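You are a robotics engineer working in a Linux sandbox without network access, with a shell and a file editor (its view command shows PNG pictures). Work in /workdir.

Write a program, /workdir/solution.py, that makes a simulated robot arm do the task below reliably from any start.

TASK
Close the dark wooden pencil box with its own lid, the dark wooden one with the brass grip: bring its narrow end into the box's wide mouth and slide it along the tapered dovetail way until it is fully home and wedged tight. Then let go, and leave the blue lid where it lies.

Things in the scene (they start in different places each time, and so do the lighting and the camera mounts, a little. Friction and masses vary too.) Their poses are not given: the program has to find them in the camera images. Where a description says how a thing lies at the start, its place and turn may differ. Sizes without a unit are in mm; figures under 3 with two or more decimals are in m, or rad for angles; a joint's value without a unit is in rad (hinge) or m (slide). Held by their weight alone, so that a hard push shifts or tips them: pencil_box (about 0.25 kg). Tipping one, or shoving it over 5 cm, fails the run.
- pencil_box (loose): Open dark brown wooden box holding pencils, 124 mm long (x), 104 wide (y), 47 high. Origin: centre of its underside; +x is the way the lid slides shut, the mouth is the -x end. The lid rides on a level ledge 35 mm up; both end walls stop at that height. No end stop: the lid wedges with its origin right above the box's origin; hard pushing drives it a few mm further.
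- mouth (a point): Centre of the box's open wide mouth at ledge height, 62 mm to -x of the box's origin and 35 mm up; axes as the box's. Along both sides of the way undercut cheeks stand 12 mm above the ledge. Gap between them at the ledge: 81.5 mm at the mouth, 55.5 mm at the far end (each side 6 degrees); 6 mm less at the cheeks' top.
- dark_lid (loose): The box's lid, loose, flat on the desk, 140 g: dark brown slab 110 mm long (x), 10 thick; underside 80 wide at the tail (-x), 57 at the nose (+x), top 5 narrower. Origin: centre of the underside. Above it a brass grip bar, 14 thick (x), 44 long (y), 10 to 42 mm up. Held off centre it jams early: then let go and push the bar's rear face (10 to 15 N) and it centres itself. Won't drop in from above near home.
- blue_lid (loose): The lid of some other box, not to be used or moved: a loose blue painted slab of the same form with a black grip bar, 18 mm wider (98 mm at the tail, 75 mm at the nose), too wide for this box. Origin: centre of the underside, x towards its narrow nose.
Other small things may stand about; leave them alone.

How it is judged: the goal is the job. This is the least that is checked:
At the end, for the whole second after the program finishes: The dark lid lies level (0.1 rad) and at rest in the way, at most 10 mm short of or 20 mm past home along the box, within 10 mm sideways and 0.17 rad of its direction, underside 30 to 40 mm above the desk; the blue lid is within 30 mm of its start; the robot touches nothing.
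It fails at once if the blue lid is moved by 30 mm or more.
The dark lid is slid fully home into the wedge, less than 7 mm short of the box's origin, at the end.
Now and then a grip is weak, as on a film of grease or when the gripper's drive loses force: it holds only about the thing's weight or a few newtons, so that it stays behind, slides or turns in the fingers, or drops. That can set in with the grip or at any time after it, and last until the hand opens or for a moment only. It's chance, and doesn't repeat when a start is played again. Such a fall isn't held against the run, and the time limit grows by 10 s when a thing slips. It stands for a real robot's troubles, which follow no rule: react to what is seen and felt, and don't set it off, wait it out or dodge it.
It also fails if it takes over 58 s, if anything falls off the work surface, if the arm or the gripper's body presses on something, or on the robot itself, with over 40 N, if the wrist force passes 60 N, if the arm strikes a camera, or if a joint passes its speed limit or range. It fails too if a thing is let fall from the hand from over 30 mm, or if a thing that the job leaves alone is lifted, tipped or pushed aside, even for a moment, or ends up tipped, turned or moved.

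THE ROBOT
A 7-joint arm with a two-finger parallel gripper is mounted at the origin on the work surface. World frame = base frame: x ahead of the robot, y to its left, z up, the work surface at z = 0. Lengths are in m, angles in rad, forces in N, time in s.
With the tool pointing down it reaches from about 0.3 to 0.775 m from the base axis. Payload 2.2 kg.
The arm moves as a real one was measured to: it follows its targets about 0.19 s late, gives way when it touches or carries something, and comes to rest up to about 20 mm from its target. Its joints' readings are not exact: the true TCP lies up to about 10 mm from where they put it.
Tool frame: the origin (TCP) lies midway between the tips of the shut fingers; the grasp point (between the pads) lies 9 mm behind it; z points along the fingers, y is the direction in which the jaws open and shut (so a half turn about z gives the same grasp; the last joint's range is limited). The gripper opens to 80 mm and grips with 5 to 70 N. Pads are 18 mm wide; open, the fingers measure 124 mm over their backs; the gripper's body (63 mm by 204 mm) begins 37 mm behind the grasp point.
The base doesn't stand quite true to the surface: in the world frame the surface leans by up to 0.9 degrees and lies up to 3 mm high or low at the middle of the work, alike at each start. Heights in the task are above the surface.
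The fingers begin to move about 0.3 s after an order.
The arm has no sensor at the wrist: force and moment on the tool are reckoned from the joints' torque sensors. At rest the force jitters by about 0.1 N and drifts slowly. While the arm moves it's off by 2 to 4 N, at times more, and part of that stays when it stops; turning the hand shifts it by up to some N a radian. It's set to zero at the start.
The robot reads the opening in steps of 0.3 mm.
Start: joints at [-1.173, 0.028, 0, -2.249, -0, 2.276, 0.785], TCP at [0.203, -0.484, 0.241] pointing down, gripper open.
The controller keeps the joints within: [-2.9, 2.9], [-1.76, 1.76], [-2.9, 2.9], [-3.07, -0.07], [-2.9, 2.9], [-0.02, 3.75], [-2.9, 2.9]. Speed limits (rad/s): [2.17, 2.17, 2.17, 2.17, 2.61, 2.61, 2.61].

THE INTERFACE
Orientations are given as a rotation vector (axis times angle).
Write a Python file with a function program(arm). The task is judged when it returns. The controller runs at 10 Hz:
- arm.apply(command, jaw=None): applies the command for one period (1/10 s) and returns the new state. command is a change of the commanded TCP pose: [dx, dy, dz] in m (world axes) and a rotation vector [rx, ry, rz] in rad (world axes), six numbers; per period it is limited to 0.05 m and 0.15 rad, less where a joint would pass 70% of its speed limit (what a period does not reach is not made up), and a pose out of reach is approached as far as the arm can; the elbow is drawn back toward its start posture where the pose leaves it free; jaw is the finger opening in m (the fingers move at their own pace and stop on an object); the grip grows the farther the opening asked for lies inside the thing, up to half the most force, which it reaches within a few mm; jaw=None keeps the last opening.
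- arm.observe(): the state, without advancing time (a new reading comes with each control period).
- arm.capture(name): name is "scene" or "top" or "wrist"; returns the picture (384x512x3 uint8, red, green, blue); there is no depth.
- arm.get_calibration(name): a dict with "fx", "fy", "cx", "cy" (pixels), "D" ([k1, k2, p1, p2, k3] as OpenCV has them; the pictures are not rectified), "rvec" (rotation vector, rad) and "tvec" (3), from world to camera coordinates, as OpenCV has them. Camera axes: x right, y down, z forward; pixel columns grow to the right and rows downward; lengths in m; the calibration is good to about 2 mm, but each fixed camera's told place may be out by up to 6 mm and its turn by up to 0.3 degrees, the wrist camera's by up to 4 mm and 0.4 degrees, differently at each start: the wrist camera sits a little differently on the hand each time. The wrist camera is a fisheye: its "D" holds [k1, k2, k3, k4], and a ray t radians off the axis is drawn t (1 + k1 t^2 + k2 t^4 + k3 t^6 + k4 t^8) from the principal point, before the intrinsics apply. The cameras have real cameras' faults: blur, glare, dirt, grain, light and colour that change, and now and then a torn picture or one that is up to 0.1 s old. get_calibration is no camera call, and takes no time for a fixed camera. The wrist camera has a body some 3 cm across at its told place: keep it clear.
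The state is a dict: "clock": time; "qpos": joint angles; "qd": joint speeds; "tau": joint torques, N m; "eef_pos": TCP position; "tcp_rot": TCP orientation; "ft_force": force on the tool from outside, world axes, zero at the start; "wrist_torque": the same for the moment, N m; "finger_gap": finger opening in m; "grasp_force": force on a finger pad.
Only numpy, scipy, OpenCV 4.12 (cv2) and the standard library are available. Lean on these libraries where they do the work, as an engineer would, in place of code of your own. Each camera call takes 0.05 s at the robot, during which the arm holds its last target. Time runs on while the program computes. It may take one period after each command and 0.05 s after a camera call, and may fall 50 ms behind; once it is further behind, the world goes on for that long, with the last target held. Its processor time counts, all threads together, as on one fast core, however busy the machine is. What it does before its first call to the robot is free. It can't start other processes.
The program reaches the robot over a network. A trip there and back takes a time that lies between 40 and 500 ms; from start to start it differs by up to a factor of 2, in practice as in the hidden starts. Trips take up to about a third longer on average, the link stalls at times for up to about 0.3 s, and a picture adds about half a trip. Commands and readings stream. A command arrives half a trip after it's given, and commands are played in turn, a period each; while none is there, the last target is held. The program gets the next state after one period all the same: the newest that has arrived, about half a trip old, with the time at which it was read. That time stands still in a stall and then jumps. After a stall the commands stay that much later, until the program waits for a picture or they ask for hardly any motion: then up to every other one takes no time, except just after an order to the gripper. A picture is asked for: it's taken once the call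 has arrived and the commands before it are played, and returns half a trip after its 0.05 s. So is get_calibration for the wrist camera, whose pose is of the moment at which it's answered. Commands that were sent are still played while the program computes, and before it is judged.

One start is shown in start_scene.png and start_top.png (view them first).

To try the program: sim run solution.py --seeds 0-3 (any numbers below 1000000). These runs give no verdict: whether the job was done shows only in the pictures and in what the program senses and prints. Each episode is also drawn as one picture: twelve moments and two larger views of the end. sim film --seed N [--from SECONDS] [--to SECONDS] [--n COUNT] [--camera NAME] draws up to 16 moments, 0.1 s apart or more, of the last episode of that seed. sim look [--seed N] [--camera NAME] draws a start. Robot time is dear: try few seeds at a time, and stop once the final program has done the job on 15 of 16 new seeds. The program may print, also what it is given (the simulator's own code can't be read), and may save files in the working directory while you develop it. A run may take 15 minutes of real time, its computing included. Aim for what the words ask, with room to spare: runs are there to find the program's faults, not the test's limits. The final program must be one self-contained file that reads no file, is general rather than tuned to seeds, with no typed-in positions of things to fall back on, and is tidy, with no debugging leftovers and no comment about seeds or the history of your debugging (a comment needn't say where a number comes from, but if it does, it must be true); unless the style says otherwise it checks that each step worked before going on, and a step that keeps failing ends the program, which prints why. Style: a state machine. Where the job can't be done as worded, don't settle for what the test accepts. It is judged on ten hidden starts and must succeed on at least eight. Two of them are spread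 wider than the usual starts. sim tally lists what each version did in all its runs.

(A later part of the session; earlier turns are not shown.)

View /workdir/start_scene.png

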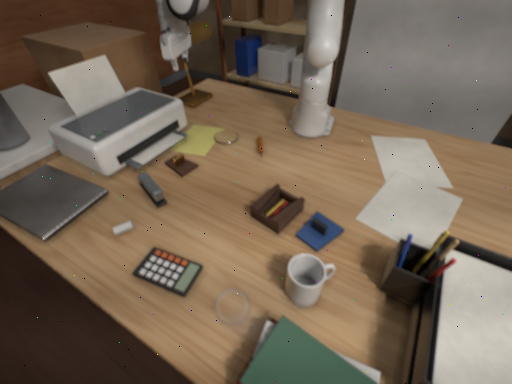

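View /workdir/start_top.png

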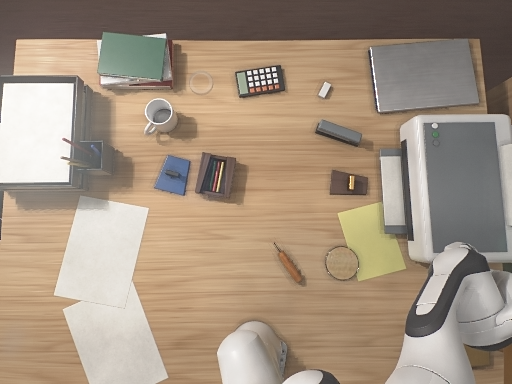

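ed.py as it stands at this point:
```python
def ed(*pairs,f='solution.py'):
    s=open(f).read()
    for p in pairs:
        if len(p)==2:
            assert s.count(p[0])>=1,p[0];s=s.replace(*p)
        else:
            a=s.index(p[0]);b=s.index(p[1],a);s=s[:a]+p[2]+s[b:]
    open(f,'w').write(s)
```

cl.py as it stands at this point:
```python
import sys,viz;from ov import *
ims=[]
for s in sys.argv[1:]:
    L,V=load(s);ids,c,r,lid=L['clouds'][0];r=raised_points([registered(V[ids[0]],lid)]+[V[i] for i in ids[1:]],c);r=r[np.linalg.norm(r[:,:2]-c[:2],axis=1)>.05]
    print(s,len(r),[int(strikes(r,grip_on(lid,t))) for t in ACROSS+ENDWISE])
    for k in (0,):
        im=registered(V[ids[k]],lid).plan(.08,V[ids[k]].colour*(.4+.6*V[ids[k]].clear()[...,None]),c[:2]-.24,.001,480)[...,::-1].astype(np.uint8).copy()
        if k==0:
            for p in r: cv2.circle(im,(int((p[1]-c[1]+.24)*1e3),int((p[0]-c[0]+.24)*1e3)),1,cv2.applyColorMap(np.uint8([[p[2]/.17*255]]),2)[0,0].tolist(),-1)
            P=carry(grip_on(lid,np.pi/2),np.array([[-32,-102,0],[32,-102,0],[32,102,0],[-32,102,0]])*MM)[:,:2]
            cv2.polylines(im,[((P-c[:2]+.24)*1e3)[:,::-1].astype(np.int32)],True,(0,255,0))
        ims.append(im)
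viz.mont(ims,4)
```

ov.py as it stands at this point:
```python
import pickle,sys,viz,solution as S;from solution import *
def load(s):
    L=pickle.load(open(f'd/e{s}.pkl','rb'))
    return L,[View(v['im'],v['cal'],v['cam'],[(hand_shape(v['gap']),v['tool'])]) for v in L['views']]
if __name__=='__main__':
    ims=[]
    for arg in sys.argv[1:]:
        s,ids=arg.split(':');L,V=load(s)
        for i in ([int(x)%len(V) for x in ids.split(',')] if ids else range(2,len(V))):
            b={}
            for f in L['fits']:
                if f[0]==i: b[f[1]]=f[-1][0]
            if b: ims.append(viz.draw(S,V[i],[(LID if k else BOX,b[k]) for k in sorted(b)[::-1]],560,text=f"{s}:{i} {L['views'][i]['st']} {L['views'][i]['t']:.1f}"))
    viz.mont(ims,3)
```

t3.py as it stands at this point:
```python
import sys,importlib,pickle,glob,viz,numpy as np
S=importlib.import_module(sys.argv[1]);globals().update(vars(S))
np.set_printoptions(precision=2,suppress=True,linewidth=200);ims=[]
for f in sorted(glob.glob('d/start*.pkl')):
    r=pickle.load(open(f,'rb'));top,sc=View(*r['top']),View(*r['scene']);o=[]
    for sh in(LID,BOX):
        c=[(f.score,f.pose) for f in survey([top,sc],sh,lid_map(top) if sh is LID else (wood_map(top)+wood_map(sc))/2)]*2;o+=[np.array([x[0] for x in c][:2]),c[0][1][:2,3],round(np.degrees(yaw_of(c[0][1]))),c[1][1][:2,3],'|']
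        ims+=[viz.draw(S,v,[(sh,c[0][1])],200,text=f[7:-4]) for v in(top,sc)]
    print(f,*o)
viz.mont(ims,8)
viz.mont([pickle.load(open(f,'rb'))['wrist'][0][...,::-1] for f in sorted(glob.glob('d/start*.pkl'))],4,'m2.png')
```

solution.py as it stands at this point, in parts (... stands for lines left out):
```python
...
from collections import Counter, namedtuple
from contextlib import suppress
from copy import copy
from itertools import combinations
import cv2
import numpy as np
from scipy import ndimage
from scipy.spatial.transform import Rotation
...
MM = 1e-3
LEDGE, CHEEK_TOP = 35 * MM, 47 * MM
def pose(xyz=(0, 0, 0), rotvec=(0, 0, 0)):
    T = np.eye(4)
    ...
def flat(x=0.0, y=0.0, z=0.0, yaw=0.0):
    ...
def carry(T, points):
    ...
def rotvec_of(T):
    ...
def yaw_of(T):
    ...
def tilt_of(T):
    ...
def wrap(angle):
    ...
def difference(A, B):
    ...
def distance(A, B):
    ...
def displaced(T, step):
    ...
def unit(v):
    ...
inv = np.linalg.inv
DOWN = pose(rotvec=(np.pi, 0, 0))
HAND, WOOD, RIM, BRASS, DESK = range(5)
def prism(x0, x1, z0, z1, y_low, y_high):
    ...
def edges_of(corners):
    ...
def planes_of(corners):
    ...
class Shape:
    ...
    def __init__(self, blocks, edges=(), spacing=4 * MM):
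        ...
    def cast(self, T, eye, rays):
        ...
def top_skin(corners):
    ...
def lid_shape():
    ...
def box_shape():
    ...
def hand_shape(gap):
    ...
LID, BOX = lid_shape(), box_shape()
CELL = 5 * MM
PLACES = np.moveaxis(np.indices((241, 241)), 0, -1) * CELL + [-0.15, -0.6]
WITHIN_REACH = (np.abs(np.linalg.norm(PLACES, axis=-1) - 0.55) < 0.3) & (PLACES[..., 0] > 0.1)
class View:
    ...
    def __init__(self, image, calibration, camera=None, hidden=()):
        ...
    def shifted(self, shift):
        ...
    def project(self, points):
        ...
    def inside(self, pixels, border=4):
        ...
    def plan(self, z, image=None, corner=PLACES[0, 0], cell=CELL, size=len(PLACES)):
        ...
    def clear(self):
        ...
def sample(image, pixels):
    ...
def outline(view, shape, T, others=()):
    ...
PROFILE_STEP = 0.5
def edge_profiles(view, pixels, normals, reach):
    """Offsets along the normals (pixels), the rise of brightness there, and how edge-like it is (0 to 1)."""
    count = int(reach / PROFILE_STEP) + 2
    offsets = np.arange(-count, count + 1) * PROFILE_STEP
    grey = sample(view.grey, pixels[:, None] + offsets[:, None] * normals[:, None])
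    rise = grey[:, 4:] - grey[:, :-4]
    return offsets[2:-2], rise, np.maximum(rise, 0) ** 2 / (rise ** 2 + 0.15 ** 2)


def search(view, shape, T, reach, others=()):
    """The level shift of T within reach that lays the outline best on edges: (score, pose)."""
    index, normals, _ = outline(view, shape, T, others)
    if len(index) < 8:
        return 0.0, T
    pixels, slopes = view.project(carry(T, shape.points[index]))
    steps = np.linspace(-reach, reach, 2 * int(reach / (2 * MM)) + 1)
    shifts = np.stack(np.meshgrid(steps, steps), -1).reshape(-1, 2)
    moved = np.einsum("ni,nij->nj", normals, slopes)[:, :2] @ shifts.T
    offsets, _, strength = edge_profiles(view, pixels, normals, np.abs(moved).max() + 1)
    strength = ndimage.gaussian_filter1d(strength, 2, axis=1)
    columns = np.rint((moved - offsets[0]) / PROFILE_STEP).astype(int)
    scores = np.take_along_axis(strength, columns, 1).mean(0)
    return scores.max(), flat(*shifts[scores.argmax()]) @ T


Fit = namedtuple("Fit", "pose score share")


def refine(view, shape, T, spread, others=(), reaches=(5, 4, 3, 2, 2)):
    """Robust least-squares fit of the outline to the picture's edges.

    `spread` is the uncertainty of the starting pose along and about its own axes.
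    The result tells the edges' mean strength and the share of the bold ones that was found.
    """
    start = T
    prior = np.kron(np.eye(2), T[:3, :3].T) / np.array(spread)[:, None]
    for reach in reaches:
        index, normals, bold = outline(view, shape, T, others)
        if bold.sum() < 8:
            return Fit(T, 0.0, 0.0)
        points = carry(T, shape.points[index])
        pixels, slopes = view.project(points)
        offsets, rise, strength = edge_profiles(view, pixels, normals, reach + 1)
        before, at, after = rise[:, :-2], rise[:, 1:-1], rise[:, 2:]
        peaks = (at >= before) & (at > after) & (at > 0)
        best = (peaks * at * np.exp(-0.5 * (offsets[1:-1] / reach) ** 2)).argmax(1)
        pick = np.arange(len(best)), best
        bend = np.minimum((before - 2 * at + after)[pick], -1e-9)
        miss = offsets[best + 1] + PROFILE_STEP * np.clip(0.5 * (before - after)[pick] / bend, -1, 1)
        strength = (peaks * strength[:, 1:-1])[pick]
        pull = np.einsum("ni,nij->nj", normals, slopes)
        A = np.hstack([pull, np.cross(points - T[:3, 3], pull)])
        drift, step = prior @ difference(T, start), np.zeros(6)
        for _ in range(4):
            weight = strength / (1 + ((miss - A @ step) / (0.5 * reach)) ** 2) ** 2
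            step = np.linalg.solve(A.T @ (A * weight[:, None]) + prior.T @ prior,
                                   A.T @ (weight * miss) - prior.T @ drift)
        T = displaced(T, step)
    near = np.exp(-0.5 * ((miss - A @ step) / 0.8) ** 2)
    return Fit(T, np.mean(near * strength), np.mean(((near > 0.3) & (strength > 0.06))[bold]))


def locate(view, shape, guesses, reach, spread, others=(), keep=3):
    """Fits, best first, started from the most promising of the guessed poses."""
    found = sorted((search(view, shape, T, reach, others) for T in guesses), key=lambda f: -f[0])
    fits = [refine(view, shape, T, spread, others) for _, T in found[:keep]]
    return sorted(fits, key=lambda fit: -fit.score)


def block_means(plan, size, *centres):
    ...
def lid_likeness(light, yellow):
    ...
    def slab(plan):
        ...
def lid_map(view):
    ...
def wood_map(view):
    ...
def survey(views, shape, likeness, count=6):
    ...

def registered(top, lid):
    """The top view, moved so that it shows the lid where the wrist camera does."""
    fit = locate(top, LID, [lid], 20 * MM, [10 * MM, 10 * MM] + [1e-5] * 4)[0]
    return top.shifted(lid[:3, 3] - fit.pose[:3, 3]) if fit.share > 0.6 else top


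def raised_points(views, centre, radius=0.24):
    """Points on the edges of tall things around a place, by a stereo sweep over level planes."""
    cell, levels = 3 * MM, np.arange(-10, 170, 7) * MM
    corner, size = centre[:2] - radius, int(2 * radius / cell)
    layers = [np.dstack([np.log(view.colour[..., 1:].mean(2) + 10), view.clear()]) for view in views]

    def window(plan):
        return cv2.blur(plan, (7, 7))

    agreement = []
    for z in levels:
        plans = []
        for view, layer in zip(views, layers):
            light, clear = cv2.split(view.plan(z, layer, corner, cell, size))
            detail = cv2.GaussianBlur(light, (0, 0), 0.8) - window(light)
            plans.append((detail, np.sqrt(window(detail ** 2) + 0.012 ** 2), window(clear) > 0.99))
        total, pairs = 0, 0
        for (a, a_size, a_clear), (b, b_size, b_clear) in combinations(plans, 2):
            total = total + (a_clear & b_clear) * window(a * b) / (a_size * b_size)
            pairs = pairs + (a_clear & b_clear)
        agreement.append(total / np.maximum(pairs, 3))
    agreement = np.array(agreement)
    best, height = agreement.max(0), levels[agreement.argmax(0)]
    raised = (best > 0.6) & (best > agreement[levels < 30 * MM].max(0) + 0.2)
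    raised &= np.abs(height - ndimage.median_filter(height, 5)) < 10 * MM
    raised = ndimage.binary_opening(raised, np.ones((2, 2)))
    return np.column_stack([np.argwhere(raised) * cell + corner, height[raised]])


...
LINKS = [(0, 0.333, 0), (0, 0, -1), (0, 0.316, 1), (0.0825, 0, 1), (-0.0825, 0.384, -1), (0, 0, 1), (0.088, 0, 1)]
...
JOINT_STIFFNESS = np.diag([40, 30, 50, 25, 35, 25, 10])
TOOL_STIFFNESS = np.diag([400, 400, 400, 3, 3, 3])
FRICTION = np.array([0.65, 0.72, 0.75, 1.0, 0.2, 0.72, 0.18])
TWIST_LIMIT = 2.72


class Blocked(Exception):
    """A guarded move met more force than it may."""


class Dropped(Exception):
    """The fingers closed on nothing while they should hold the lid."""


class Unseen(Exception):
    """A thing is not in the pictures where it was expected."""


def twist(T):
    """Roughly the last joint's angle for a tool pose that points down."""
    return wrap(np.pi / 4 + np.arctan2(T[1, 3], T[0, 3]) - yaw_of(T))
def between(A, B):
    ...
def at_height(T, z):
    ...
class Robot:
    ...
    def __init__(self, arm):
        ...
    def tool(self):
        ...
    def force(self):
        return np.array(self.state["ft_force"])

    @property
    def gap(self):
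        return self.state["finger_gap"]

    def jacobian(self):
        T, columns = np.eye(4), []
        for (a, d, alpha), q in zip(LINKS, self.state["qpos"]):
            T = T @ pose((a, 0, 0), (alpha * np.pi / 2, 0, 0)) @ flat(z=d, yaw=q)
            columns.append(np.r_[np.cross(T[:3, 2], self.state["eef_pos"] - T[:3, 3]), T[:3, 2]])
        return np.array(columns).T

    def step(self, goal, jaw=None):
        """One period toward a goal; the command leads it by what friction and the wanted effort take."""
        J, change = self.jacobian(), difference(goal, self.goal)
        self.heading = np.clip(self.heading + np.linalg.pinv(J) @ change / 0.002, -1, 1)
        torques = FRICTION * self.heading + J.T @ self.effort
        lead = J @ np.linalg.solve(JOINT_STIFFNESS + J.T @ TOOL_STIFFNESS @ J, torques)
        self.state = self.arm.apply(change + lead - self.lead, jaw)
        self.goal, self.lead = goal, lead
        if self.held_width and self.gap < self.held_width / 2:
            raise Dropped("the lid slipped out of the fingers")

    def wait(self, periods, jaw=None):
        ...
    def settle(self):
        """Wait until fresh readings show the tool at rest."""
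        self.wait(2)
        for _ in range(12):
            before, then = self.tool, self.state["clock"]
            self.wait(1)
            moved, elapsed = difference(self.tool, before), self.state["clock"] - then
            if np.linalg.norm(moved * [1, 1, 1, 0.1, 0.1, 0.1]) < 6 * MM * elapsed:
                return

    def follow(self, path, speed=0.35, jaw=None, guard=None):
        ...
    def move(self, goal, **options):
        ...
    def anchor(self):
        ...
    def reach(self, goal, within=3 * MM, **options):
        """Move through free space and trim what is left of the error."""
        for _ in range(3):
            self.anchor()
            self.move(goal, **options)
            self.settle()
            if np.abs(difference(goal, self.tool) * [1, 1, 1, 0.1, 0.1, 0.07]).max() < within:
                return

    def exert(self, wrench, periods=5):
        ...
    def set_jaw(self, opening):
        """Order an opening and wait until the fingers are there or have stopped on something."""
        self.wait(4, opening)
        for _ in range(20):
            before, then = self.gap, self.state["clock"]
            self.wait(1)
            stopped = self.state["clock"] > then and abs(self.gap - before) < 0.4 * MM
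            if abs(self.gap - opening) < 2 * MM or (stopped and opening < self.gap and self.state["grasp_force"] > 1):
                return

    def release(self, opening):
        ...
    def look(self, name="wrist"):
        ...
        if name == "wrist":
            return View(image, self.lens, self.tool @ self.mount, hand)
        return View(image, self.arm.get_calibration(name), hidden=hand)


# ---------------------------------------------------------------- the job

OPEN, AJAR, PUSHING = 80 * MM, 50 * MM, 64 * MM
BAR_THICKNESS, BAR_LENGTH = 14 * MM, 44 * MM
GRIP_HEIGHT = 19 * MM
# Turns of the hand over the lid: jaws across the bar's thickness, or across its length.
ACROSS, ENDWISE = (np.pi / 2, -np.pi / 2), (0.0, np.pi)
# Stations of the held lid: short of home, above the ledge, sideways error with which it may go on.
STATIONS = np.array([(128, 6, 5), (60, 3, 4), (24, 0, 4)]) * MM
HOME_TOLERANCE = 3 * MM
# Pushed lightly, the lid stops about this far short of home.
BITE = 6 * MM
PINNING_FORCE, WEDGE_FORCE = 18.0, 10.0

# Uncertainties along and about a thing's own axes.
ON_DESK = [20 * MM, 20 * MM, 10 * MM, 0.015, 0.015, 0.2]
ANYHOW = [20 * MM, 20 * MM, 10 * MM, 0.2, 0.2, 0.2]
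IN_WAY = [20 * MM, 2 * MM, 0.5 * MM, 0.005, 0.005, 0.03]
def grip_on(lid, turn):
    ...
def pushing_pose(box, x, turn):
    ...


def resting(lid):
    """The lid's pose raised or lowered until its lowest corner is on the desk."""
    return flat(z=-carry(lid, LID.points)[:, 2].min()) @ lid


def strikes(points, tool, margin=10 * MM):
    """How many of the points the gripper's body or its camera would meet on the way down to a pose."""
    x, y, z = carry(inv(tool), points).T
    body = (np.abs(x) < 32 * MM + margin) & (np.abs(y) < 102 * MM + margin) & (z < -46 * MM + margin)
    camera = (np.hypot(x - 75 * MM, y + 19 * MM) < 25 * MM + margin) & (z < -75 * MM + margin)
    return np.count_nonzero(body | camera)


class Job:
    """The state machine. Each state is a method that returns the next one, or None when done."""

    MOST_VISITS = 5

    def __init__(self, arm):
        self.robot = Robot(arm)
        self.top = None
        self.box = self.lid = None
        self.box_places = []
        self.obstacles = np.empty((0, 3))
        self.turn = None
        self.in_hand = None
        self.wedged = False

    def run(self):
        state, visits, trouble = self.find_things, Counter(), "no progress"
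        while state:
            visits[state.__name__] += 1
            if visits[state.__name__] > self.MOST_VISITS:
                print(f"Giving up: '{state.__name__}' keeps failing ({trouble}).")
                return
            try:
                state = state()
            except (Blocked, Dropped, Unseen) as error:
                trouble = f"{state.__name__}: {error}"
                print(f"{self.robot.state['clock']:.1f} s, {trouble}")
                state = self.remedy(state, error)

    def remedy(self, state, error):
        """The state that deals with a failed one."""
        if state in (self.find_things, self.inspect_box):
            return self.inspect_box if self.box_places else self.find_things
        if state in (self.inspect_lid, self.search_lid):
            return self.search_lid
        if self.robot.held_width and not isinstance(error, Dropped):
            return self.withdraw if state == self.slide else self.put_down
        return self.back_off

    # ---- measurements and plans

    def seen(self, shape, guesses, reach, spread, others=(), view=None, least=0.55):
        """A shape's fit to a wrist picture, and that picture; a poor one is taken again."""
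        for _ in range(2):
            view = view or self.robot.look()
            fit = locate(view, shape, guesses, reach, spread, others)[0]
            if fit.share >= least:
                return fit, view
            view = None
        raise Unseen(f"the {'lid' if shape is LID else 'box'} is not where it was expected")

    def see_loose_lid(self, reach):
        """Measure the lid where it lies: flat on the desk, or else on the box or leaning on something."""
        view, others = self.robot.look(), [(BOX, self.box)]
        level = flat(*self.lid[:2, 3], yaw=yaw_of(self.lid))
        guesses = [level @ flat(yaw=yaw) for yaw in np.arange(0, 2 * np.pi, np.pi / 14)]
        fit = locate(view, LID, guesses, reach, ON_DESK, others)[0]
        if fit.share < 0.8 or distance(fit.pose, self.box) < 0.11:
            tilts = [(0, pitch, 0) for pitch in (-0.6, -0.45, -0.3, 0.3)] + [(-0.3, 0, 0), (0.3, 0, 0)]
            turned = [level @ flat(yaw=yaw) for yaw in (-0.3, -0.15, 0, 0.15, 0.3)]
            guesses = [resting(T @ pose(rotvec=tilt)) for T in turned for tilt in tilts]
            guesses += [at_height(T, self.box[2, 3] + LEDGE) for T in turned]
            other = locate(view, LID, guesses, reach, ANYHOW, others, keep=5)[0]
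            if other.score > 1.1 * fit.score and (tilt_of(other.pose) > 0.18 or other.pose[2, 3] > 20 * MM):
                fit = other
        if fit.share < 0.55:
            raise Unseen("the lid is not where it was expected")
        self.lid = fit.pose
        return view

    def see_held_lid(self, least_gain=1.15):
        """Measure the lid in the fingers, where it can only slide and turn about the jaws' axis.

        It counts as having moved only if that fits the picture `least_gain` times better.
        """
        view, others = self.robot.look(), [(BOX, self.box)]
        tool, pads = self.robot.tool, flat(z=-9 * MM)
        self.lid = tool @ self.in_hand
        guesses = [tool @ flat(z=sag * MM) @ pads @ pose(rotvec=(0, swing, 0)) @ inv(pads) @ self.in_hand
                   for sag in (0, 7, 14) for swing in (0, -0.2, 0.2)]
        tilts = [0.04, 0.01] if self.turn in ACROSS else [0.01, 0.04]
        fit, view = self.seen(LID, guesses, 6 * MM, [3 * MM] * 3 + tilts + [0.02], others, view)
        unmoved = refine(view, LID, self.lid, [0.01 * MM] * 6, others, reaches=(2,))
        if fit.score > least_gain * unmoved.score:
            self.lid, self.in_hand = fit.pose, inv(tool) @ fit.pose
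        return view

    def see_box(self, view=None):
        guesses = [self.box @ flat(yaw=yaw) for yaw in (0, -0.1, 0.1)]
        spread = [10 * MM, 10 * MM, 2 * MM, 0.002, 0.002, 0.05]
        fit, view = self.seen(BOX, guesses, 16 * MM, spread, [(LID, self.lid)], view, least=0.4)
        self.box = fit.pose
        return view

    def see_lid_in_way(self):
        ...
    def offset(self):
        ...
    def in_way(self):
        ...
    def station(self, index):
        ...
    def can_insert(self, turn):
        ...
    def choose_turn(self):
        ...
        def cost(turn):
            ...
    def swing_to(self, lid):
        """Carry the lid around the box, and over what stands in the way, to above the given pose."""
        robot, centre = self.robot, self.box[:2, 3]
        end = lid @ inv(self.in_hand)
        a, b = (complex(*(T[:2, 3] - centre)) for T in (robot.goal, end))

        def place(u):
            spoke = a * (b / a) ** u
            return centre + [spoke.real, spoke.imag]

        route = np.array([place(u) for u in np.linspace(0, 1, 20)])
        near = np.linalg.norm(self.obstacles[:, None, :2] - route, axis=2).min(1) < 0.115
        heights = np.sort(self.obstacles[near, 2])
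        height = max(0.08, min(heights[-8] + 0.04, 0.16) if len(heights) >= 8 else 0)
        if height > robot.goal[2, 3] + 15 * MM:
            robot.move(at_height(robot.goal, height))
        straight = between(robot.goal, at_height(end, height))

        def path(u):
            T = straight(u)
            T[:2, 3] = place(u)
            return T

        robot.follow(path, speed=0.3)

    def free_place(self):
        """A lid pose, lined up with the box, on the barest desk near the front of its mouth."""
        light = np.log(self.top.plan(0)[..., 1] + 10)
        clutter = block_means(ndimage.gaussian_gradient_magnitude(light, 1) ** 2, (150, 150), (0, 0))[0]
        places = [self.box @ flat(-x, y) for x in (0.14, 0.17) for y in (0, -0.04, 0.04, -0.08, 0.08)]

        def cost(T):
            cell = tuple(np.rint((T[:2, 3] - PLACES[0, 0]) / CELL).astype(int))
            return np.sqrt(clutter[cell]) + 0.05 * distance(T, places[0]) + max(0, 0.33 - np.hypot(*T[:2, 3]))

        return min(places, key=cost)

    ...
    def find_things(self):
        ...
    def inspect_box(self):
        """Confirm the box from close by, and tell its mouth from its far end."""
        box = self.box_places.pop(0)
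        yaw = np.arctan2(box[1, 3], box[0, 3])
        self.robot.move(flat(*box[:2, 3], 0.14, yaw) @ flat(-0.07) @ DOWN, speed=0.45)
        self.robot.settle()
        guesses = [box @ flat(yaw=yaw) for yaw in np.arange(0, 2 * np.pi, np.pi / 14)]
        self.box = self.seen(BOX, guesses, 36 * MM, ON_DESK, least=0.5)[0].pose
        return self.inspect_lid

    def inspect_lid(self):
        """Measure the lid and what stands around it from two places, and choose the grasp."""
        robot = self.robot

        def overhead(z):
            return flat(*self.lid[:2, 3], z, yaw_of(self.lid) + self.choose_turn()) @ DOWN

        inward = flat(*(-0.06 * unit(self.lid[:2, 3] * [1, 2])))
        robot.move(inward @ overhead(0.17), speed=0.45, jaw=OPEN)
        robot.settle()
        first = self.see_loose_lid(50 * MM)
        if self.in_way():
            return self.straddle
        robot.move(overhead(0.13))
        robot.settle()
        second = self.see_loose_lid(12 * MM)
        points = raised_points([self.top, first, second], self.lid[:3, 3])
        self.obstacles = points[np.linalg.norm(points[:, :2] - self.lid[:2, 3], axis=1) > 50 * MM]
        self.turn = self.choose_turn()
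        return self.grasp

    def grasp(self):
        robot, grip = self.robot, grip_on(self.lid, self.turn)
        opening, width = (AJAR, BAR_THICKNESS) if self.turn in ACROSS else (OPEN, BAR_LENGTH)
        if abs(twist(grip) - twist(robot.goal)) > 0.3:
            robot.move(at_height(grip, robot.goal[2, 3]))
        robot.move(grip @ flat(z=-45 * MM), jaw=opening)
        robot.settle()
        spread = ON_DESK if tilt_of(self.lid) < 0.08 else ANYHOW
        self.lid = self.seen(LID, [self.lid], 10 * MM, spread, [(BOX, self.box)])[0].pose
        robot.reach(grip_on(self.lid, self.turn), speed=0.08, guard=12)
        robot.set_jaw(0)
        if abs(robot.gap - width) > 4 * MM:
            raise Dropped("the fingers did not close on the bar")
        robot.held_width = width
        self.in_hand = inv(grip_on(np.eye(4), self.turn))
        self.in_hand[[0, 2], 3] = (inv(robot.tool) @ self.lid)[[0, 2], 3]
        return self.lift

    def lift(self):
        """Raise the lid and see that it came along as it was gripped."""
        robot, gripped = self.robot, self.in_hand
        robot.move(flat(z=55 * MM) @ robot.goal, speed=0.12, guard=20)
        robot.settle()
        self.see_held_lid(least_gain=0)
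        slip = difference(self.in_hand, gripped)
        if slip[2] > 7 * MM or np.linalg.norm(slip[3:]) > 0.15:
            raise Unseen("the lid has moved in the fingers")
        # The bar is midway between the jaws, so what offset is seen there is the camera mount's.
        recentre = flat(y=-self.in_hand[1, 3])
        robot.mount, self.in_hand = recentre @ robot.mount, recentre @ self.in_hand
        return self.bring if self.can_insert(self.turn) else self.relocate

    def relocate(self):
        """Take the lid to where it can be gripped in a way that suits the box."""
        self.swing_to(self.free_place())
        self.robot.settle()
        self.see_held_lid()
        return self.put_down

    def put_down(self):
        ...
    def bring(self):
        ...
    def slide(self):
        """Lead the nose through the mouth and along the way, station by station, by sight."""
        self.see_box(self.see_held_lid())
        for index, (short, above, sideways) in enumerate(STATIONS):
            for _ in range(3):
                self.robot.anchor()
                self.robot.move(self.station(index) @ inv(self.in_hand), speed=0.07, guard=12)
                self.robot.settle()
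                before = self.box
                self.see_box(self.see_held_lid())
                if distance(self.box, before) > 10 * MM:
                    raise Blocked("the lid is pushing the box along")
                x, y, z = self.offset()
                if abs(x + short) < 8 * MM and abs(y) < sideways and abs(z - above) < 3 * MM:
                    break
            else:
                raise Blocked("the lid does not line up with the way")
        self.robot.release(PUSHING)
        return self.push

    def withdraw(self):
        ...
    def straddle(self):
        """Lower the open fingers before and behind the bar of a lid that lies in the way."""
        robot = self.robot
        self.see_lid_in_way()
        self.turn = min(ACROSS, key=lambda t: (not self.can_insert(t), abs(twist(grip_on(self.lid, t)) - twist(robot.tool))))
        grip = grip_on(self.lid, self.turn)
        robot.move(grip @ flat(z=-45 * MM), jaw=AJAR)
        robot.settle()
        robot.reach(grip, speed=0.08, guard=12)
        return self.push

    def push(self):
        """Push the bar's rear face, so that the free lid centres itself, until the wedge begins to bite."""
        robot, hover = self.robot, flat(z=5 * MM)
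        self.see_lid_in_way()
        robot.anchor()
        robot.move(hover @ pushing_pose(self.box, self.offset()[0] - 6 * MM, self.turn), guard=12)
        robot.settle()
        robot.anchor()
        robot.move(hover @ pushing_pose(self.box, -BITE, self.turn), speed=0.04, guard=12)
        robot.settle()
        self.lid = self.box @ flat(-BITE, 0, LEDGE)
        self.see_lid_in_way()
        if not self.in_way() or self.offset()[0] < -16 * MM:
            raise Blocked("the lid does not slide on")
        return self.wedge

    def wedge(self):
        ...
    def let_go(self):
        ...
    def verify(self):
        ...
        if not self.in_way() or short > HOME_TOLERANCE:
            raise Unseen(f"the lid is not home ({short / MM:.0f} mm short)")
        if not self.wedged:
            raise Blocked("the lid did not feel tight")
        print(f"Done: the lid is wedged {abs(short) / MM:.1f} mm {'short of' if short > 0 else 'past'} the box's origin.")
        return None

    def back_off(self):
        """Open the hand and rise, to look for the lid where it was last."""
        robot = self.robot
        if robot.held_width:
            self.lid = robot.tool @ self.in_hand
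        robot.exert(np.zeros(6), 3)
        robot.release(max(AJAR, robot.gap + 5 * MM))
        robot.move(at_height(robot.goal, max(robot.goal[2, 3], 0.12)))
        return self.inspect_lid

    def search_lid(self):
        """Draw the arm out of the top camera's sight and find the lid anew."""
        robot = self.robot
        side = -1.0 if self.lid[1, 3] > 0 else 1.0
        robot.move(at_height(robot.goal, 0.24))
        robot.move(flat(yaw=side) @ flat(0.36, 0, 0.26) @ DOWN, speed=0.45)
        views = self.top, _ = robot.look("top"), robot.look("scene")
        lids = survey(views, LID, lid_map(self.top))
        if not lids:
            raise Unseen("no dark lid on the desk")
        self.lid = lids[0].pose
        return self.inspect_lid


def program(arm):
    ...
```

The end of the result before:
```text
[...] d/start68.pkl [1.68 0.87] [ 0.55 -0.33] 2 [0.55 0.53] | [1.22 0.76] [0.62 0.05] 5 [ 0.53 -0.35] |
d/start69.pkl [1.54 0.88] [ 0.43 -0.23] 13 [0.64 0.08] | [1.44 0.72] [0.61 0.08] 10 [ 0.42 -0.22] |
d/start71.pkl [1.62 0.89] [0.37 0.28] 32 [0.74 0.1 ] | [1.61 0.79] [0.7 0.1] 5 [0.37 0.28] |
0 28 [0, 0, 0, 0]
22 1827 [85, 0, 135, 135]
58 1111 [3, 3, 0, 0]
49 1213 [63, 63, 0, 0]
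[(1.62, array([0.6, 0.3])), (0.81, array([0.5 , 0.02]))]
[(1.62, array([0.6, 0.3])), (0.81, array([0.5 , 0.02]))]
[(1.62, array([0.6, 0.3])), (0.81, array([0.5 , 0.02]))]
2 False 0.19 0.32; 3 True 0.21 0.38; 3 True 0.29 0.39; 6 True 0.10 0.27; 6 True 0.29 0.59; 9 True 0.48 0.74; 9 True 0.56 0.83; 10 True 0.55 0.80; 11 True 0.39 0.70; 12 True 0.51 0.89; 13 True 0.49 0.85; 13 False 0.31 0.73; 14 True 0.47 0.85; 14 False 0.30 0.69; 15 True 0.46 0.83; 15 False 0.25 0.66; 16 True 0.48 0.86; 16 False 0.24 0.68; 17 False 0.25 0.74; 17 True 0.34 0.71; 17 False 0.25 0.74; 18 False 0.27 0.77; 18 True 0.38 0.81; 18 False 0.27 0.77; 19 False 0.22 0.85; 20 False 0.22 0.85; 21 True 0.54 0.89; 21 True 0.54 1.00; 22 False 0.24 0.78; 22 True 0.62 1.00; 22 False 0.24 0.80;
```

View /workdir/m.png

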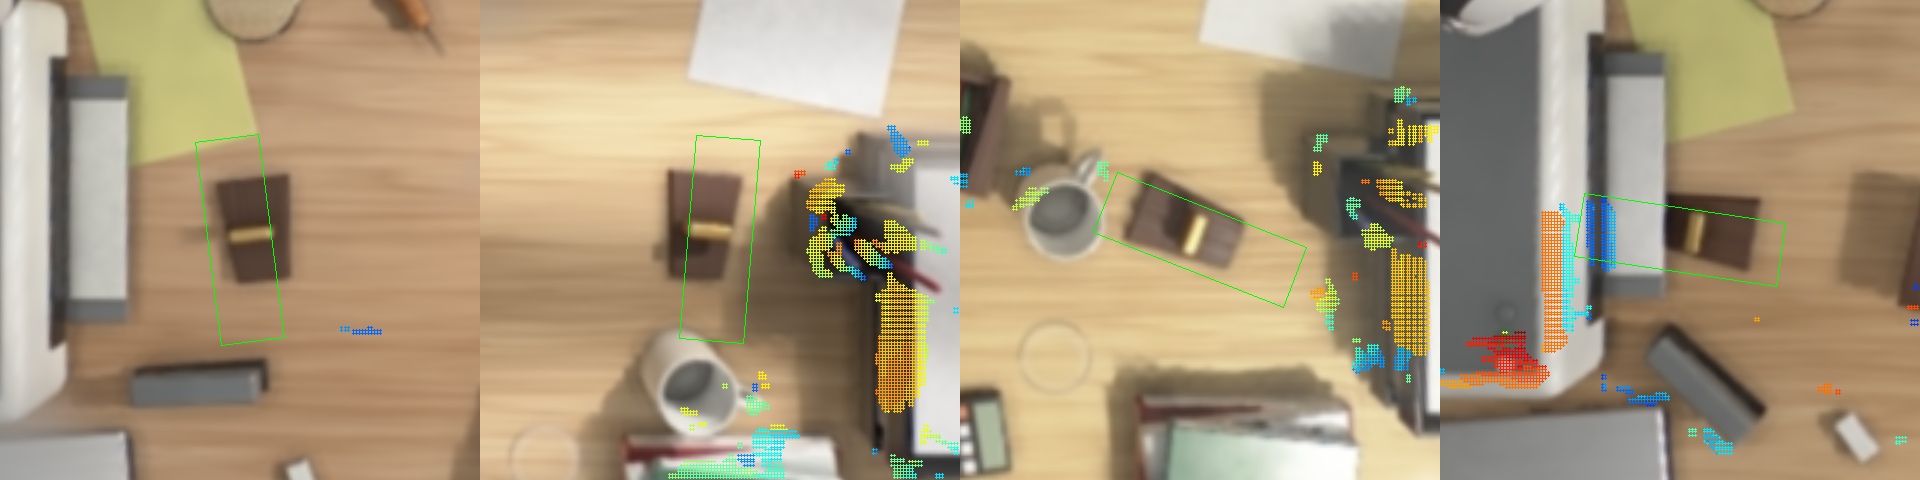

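```bash
cd /workdir; python3 - <<'E'
from ed import ed
ed(('3 * MM, np.arange(-10, 170, 7) * MM','3 * MM, np.arange(-8, 165, 4) * MM'),
('cv2.blur(plan, (7, 7))','cv2.blur(plan, (9, 9))'),('cv2.GaussianBlur(light, (0, 0), 0.8) - window','cv2.GaussianBlur(light, (0, 0), 1.2) - window'),
('0.012 ** 2), window(clear) > 0.99','0.01 ** 2), window(clear) > 0.9'),
('(best > 0.6) & (best > agreement[levels < 30 * MM].max(0) + 0.2)','(best > 0.55) & (best > agreement[levels < 30 * MM].max(0) + 0.15)'),
('radius=0.24','radius=0.21'))
E
python3 cl.py 0 22 58 49; python3 - <<'E'
from ov import *
import time
L,V=load(58)
i,isl,g,re,sp,ot,(T,sc,sh)=L['fits'][0];print(g[0][:3,3],yaw_of(g[0]),T[:3,3],yaw_of(T))
for n,r in((14,.036),(24,.036),(24,.06)):
    t=time.process_time();F=locate(V[i],BOX,[g[0]@flat(yaw=y) for y in np.arange(0,6.28,np.pi/n)],r,sp,keep=5);print(time.process_time()-t,[(round(float(f.score),2),round(float(f.share),2),round(float(yaw_of(f.pose)),2)) for f in F])
print(refine(V[i],BOX,T,sp)[1:])
E
```

View /workdir/m.png

```text
0 234 [2, 2, 2, 2]
22 2266 [116, 0, 184, 184]
58 1038 [3, 3, 0, 0]
49 1421 [53, 53, 0, 0]
[ 0.49404272  0.04764908 -0.00063971] -0.20400186088716976 [0.50081955 0.05052264 0.00251203] -0.1870881368860829
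0.268976656 [(0.19, 0.32, -0.29), (0.19, 0.25, 3.06), (0.16, 0.22, -0.07), (0.15, 0.17, 3.06), (0.15, 0.24, -0.29)]
0.42692746400000003 [(0.19, 0.32, -0.29), (0.19, 0.32, -0.29), (0.19, 0.25, 3.06), (0.19, 0.23, 3.06), (0.13, 0.17, 2.86)]
1.842206451 [(0.19, 0.32, -0.29), (0.19, 0.23, 3.06), (0.18, 0.33, -0.19), (0.15, 0.31, -0.18), (0.15, 0.26, 2.96)]
(np.float64(0.27743242123378375), np.float64(0.8211382113821138))
```

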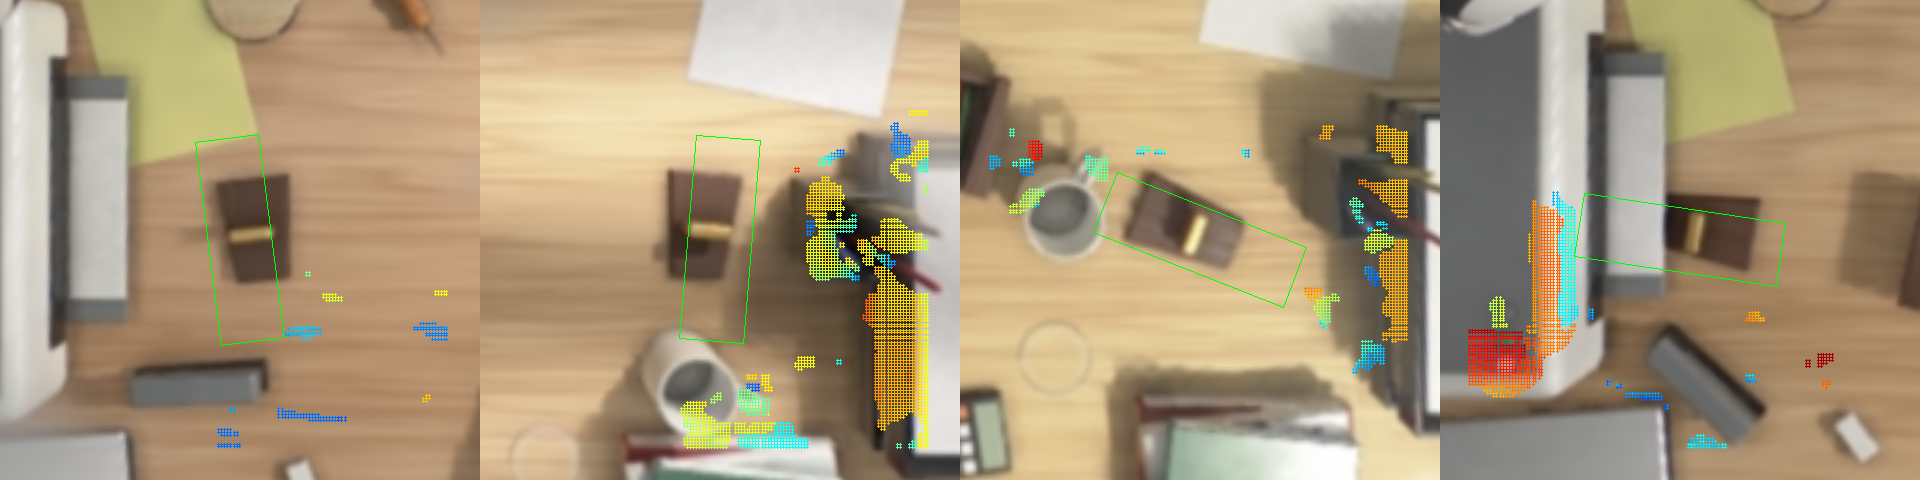

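```bash
cd /workdir; python3 - <<'E'
from ed import ed
ed(('(best > 0.55) & (best > agreement[levels < 30 * MM].max(0) + 0.15)','(best > 0.6) & (best > agreement[levels < 30 * MM].max(0) + 0.15)'),
('(rise ** 2 + 0.15 ** 2)','(rise ** 2 + 0.1 ** 2)'),('strength > 0.06','strength > 0.12'),
('def search(','Fit = ','''def search(view, shape, T, reach, others=()):
    """The level shifts of T within reach that lay the outline best on edges: up to two (score, pose)."""
    index, normals, bold = (part[::2] for part in outline(view, shape, T, others))
    if len(index) < 5:
        return [(0.0, T)]
    pixels, slopes = view.project(carry(T, shape.points[index]))
    steps = np.linspace(-reach, reach, 2 * int(reach / (2 * MM)) + 1)
    shifts = np.stack(np.meshgrid(steps, steps), -1).reshape(-1, 2)
    moved = np.float32(np.einsum("ni,nij->nj", normals, slopes)[:, :2]) @ np.float32(shifts.T)
    offsets, rise, strength = edge_profiles(view, pixels, normals, np.abs(moved).max() + 1)
    crests = strength * (rise == ndimage.maximum_filter1d(rise, 3, axis=1))
    crests = ndimage.gaussian_filter1d(crests, 2.6, axis=1)
    columns = (moved / PROFILE_STEP + len(offsets) / 2).astype(np.int32)
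    scores = np.average(np.take_along_axis(crests, columns, 1), 0, np.float32(1 + bold))
    peaks = np.flatnonzero(scores == ndimage.maximum_filter(scores.reshape(len(steps), -1), 5).ravel())
    return [(scores[i], flat(*shifts[i]) @ T) for i in peaks[np.argsort(-scores[peaks])[:2]]]


'''),
('np.mean(near * strength)','np.average(near * strength, weights=1 + bold)'),
('sorted((search(view, shape, T, reach, others) for T in guesses), key','sorted((f for T in guesses for f in search(view, shape, T, reach, others)), key'),
('others=(), keep=3','others=(), keep=4'),
('def strikes(','class Job','''def turned(T, step=np.pi / 20):
    """A pose in all its turns about the vertical."""
    return [T @ flat(yaw=yaw) for yaw in np.arange(0, 2 * np.pi, step)]


def strikes(points, tool):
    """How many of the points the gripper's body or its camera would meet on the way down to a pose."""
    x, y, z = carry(inv(tool), points).T / MM
    body = (np.abs(x) < 38) & (np.abs(y) < 108) & (z < -40)
    camera = (np.hypot(x - 78, y + 19) < 20) & (z < -72)
    return np.count_nonzero(body | camera)


'''),
('class Job:','    # ---- measurements','''class Job:
    """The state machine. Each state is a method that returns the next one, or None when done."""

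    MOST_VISITS = 4

    def __init__(self, arm):
        self.robot = Robot(arm)
        self.deadline = TIME_LIMIT
        self.top = None
        self.box = self.lid = None
        self.box_places = []
        self.obstacles = np.empty((0, 3))
        self.turn = None
        self.gripped = self.in_hand = None
        self.wedged = False

    def run(self):
        state, visits, trouble = self.find_things, Counter(), "no progress"
        while state:
            visits[state.__name__] += 1
            if visits[state.__name__] > self.MOST_VISITS:
                return self.give_up(f"'{state.__name__}' keeps failing ({trouble})")
            try:
                state = state()
            except (Blocked, Slipped, Unseen) as error:
                trouble = f"{state.__name__}: {error}"
                print(f"{self.robot.clock:.1f} s, {trouble}")
                if isinstance(error, Slipped):
                    self.deadline = TIME_LIMIT + SLIP_ALLOWANCE
                if self.robot.clock > self.deadline - SHORTEST_RETRY:
                    return self.give_up(f"no time for another try ({trouble})")
                state = self.remedy(state)

    def remedy(self, state):
        """The state that deals with a failed one."""
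        if state in (self.find_things, self.inspect_box):
            return self.inspect_box if self.box_places else self.find_things
        if state in (self.inspect_lid, self.search_lid, self.back_off):
            return self.search_lid
        if self.robot.holding and state != self.put_down:
            return self.withdraw if state == self.slide else self.put_down
        return self.back_off

    def give_up(self, reason):
        """Say why, and take an empty hand clear of things."""
        print(f"Giving up: {reason}.")
        if not self.robot.holding:
            self.clear_hand()

    def clear_hand(self):
        robot = self.robot
        robot.release(min(max(AJAR, robot.gap + 5 * MM), OPEN))
        robot.exert(np.zeros(6), 2)
        robot.move(at_height(robot.goal, max(robot.goal[2, 3], 0.12)))

'''),
('    def see_loose_lid','    def see_held_lid','''    def see_loose_lid(self, reach):
        """Measure the lid where it lies: flat on the desk, or else on the box or leaning on something."""
        level, others = flat(*self.lid[:2, 3], yaw=yaw_of(self.lid)), [(BOX, self.box)]
        for _ in range(2):
            view = self.robot.look()
            fit = locate(view, LID, turned(level), reach, ON_DESK, others)[0]
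            if distance(fit.pose, self.box) < 0.08:
                fit = fit._replace(score=0.0, share=0.0)
            if fit.share < 0.8 or distance(fit.pose, self.box) < 0.115:
                tilts = [(0, pitch, 0) for pitch in (-0.6, -0.45, -0.3, 0.3)] + [(-0.35, 0, 0), (0.35, 0, 0)]
                slewed = [level @ flat(yaw=yaw) for yaw in (-0.3, -0.15, 0, 0.15, 0.3)]
                guesses = [resting(T @ pose(rotvec=tilt)) for T in slewed for tilt in tilts]
                guesses += [at_height(T, self.box[2, 3] + LEDGE) for T in slewed]
                for other in locate(view, LID, guesses, reach, ANYHOW, others, keep=6):
                    propped = tilt_of(other.pose) > 0.2 or distance(other.pose, self.box) < 0.08
                    if propped and other.score > 1.1 * fit.score:
                        fit = other
            if fit.share > 0.62:
                self.lid = fit.pose
                return view
        raise Unseen("the lid is not where it was expected")

'''),
('    def see_box(','''    def check_grip(self):
        slip = difference(self.in_hand, self.gripped)
        if slip[2] > 9 * MM or np.linalg.norm(slip[3:]) > 0.15:
            raise Slipped("the lid has moved in the fingers")

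    def see_box('''),
('        route = np.array','    def free_place','''        # The lid's underside and the gripper's body each keep 20 mm above what they pass over.
        stages = np.linspace(0, 1, 25)
        route = np.array([place(u) for u in stages])
        apart = np.linalg.norm(self.obstacles[:, None, :2] - route, axis=2)
        needed = self.obstacles[:, 2:] + np.select([apart < 0.08, apart < 0.115], [0.04, -0.025], -1)
        needed = np.sort(np.vstack([needed, np.full((8, len(route)), 0.08)]), 0)[-8].clip(max=0.19)
        heights = (needed - 1.5 * np.linalg.norm(route[:, None] - route, axis=2)).max(1)
        if heights[0] > robot.goal[2, 3] + 15 * MM:
            robot.move(at_height(robot.goal, heights[0]))
        heights[0] = robot.goal[2, 3]
        straight = between(robot.goal, end)

        def path(u):
            T = straight(u)
            T[:3, 3] = *place(u), np.interp(u, stages, heights)
            return T

        robot.follow(path, speed=0.3)

'''),
('''        guesses = [box @ flat(yaw=yaw) for yaw in np.arange(0, 2 * np.pi, np.pi / 14)]
        self.box = self.seen(BOX, guesses, 36 * MM, ON_DESK, least=0.5)''','''        self.box = self.seen(BOX, turned(box), 36 * MM, ON_DESK)'''),
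('@ flat(-0.07) @ DOWN, speed=0.45)','@ flat(-0.07) @ DOWN, speed=0.45, jaw=NARROW)'),
('overhead(0.17), speed=0.45, jaw=OPEN','overhead(0.17), speed=0.45, jaw=NARROW'),
('OPEN, AJAR, PUSHING = 80 * MM, 50 * MM, 64 * MM','OPEN, PUSHING, AJAR, NARROW = 80 * MM, 64 * MM, 50 * MM, 6 * MM'),
('BAR_THICKNESS, BAR_LENGTH =','TIME_LIMIT, SLIP_ALLOWANCE, SHORTEST_RETRY = 58.0, 10.0, 13.0\nBAR_THICKNESS, BAR_LENGTH ='),
('raised_points([self.top, first','raised_points([registered(self.top, self.lid), first'),
('axis=1) > 50 * MM]','axis=1) > 65 * MM]'),
('''        if abs(twist(grip) - twist(robot.goal)) > 0.3:
            robot.move(at_height(grip, robot.goal[2, 3]))''','''        if abs(twist(grip) - twist(robot.goal)) > 0.3:
            robot.move(at_height(grip, robot.goal[2, 3]), jaw=opening)'''),
('''        self.lid = self.seen(LID, [self.lid], 10 * MM,''','''        guesses = [flat(z=z * MM) @ self.lid for z in (-12, -6, 0, 6)]
        self.lid = self.seen(LID, guesses, 14 * MM,'''),
('''            raise Dropped("the fingers did not close on the bar")
''','''            raise Blocked("the fingers did not close on the bar")
'''),
('''        robot, gripped = self.robot, self.in_hand
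''','''        robot, self.gripped = self.robot, self.in_hand
'''),
('        slip = difference(self.in_hand, gripped)','        # The bar is','        self.check_grip()\n'),
('''        self.robot.settle()
        return self.slide
''','''        self.robot.settle()
        self.see_box(self.see_held_lid())
        self.check_grip()
        return self.slide
'''),
('''by sight."""
        self.see_box(self.see_held_lid())
''','''by sight."""
'''),
('''        self.see_box(self.see_held_lid())
        return self.slide

    def straddle''','''        self.see_box(self.see_held_lid())
        self.check_grip()
        return self.slide

    def straddle'''),
('        grip = grip_on(self.lid, self.turn)\n        robot.move(grip @ flat(z=-45 * MM), jaw=AJAR)','        return self.push','''        above = flat(z=38 * MM) @ pushing_pose(self.box, self.offset()[0] - 8 * MM, self.turn)
        robot.reach(above, jaw=PUSHING)
'''),
('"""Lower the open fingers before and behind the bar of a lid that lies in the way."""','"""Bring the open fingers over a lid that already lies in the way."""'),
('self.offset()[0] - 6 * MM, self.turn), guard=12','self.offset()[0] - 8 * MM, self.turn), speed=0.1, guard=12'),
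('    def back_off','    def search_lid','''    def back_off(self):
        """Open the hand, rise, and look for the lid where it was last."""
        robot = self.robot
        if robot.held_width:
            self.lid = robot.tool @ self.in_hand
        self.clear_hand()
        robot.settle()
        if distance(self.lid, self.box) < 0.2:
            with suppress(Unseen):
                self.see_box()
        self.see_loose_lid(60 * MM)
        if self.in_way():
            return self.straddle
        self.turn = self.choose_turn()
        return self.grasp

'''),
('(60, 3, 4)','(50, 3, 4)'),
('class Dropped','class Unseen','''class Slipped(Exception):
    """The lid has moved in the fingers or left them."""


'''),
('''        if self.held_width and self.gap < self.held_width / 2:
            raise Dropped(''','''        if self.held_width and not self.holding:
            raise Slipped('''),
('    def jacobian','''    @property
    def clock(self):
        return self.state["clock"]

    @property
    def holding(self):
        return bool(self.held_width) and self.gap > self.held_width - 4 * MM

    def jacobian'''),
('self.tool, self.state["clock"]','self.tool, self.clock'),('self.state["clock"] - then','self.clock - then'),('self.gap, self.state["clock"]','self.gap, self.clock'),('self.state["clock"] > then','self.clock > then'),
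('''        for _ in range(3):
            self.anchor()
            self.move(goal''','''        for _ in range(2):
            self.anchor()
            self.move(goal'''),
)
ed(('keep=3','keep=4'),f='dbg_tail.py')
E
cat > t6.py <<'E'
import sys,time;from ov import *
for s in sys.argv[1:]:
    L,V=load(s);i,isl,g,re,sp,ot,(T,sc,sh)=L['fits'][0];rng=np.random.default_rng(0);o=[]
    for k in range(6):
        t=time.process_time();g=flat(*(T[:2,3]+rng.uniform(-.025,.025,2)),0,rng.uniform(0,6));f=locate(V[i],BOX,turned(g),.036,ON_DESK)[0];o.append('%.2f/%.2f/%.2f'%(wrap(yaw_of(f.pose)-yaw_of(T)),f.score,f.share))
    print(s,*o,'flip %.2f'%locate(V[i],BOX,[T@flat(yaw=np.pi)],.01,ON_DESK)[0].score,'%.2f'%(time.process_time()-t))
E
python3 t6.py 0 22 58 49; time python3 t3.py solution | cut -c1-120
```

```text
0 -0.00/0.63/0.98 -0.00/0.63/0.98 -0.00/0.63/0.98 -0.00/0.63/0.98 -0.00/0.63/0.98 -0.00/0.63/0.98 flip 0.50 0.11
22 0.00/0.58/0.98 0.00/0.58/0.98 0.00/0.58/0.98 0.00/0.58/0.97 0.00/0.58/0.97 0.00/0.58/0.98 flip 0.46 0.11
58 0.00/0.43/0.82 0.00/0.42/0.82 0.00/0.43/0.83 -0.00/0.24/0.38 0.00/0.43/0.82 0.00/0.43/0.83 flip 0.30 0.11
49 0.00/0.71/0.99 0.00/0.71/1.00 0.00/0.71/1.00 0.00/0.71/1.00 0.00/0.71/1.00 0.00/0.71/1.00 flip 0.55 0.11
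d/start14.pkl [1.77 0.98] [0.44 0.31] -98 [0.74 0.05] | [1.75 0.92] [0.7  0.04] 14 [0.43 0.32] |
d/start19.pkl [2.09 0.92] [0.47 0.31] -10 [0.69 0.16] | [1.71 0.96] [0.69 0.15] -17 [0.47 0.34] |
d/start20.pkl [1.73 0.88] [0.51 0.26] 135 [0.53 0.52] | [1.75 0.8 ] [0.52 0.05] 1 [0.54 0.27] |
d/start27.pkl [1.87 0.81] [ 0.37 -0.23] -102 [0.54 0.52] | [1.73 0.84] [ 0.64 -0.15] -8 [ 0.36 -0.21] |
d/start28.pkl [1.91 1.02] [ 0.44 -0.3 ] 13 [ 0.66 -0.02] | [1.78 0.83] [ 0.67 -0.03] -18 [ 0.43 -0.27] |
d/start33.pkl [1.94 0.99] [ 0.46 -0.19] 83 [0.7  0.08] | [1.79 0.83] [0.69 0.07] -10 [ 0.48 -0.19] |
d/start36.pkl [1.89 0.97] [ 0.56 -0.31] -7 [ 0.49 -0.1 ] | [1.96 0.88] [ 0.52 -0.1 ] -4 [ 0.55 -0.27] |
d/start38.pkl [2.03 0.8 ] [0.41 0.23] 155 [0.54 0.53] | [1.53 0.94] [ 0.69 -0.04] 5 [0.4  0.19] |
d/start39.pkl [2.02 1.02] [0.37 0.28] 159 [0.64 0.06] | [1.94 0.96] [0.6  0.07] -8 [0.37 0.3 ] |
d/start4.pkl [1.65 0.83] [ 0.6  -0.24] 45 [ 0.59 -0.07] | [1.82 0.77] [ 0.62 -0.07] -17 [ 0.61 -0.25] |
d/start43.pkl [1.63 0.85] [ 0.46 -0.23] -152 [ 0.59 -0.05] | [1.76 0.83] [ 0.58 -0.06] 13 [ 0.44 -0.24] |
d/start48.pkl [1.71 0.96] [0.44 0.35] 158 [ 0.67 -0.02] | [1.62 0.95] [ 0.7  -0.01] 7 [0.46 0.37] |
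d/start49.pkl [1.48 0.99] [ 0.51 -0.36] -99 [ 0.53 -0.06] | [2.05 0.82] [ 0.53 -0.08] -13 [ 0.52 -0.33] |
d/start53.pkl [1.65 1.07] [0.5  0.14] 117 [0.65 0.02] | [1.4  0.88] [0.61 0.02] 17 [0.53 0.14] |
d/start58.pkl [1.77 0.95] [0.6 0.3] 68 [0.53 0.05] | [1.91 0.98] [0.49 0.05] -11 [0.62 0.28] |
d/start62.pkl [1.67 0.74] [0.58 0.32] 66 [ 0.48 -0.05] | [1.84 0.91] [ 0.51 -0.05] -8 [0.6 0.3] |
d/start64.pkl [1.67 0.82] [0.61 0.2 ] -96 [ 0.36 -0.44] | [1.73 0.99] [ 0.71 -0.08] -7 [0.62 0.2 ] |
d/start68.pkl [1.87 0.97] [ 0.55 -0.33] 2 [0.54 0.53] | [1.48 0.88] [0.62 0.05] 5 [ 0.55 -0.32] |
d/start69.pkl [1.71 0.98] [ 0.43 -0.23] 13 [0.64 0.08] | [1.68 0.85] [0.61 0.08] 10 [ 0.82 -0.03] |
d/start71.pkl [1.75 0.94] [0.37 0.28] 32 [0.74 0.1 ] | [1.93 0.85] [0.7 0.1] 5 [0.36 0.3 ] |

real	0m18.691s
user	0m19.173s
sys	0m0.103s
```

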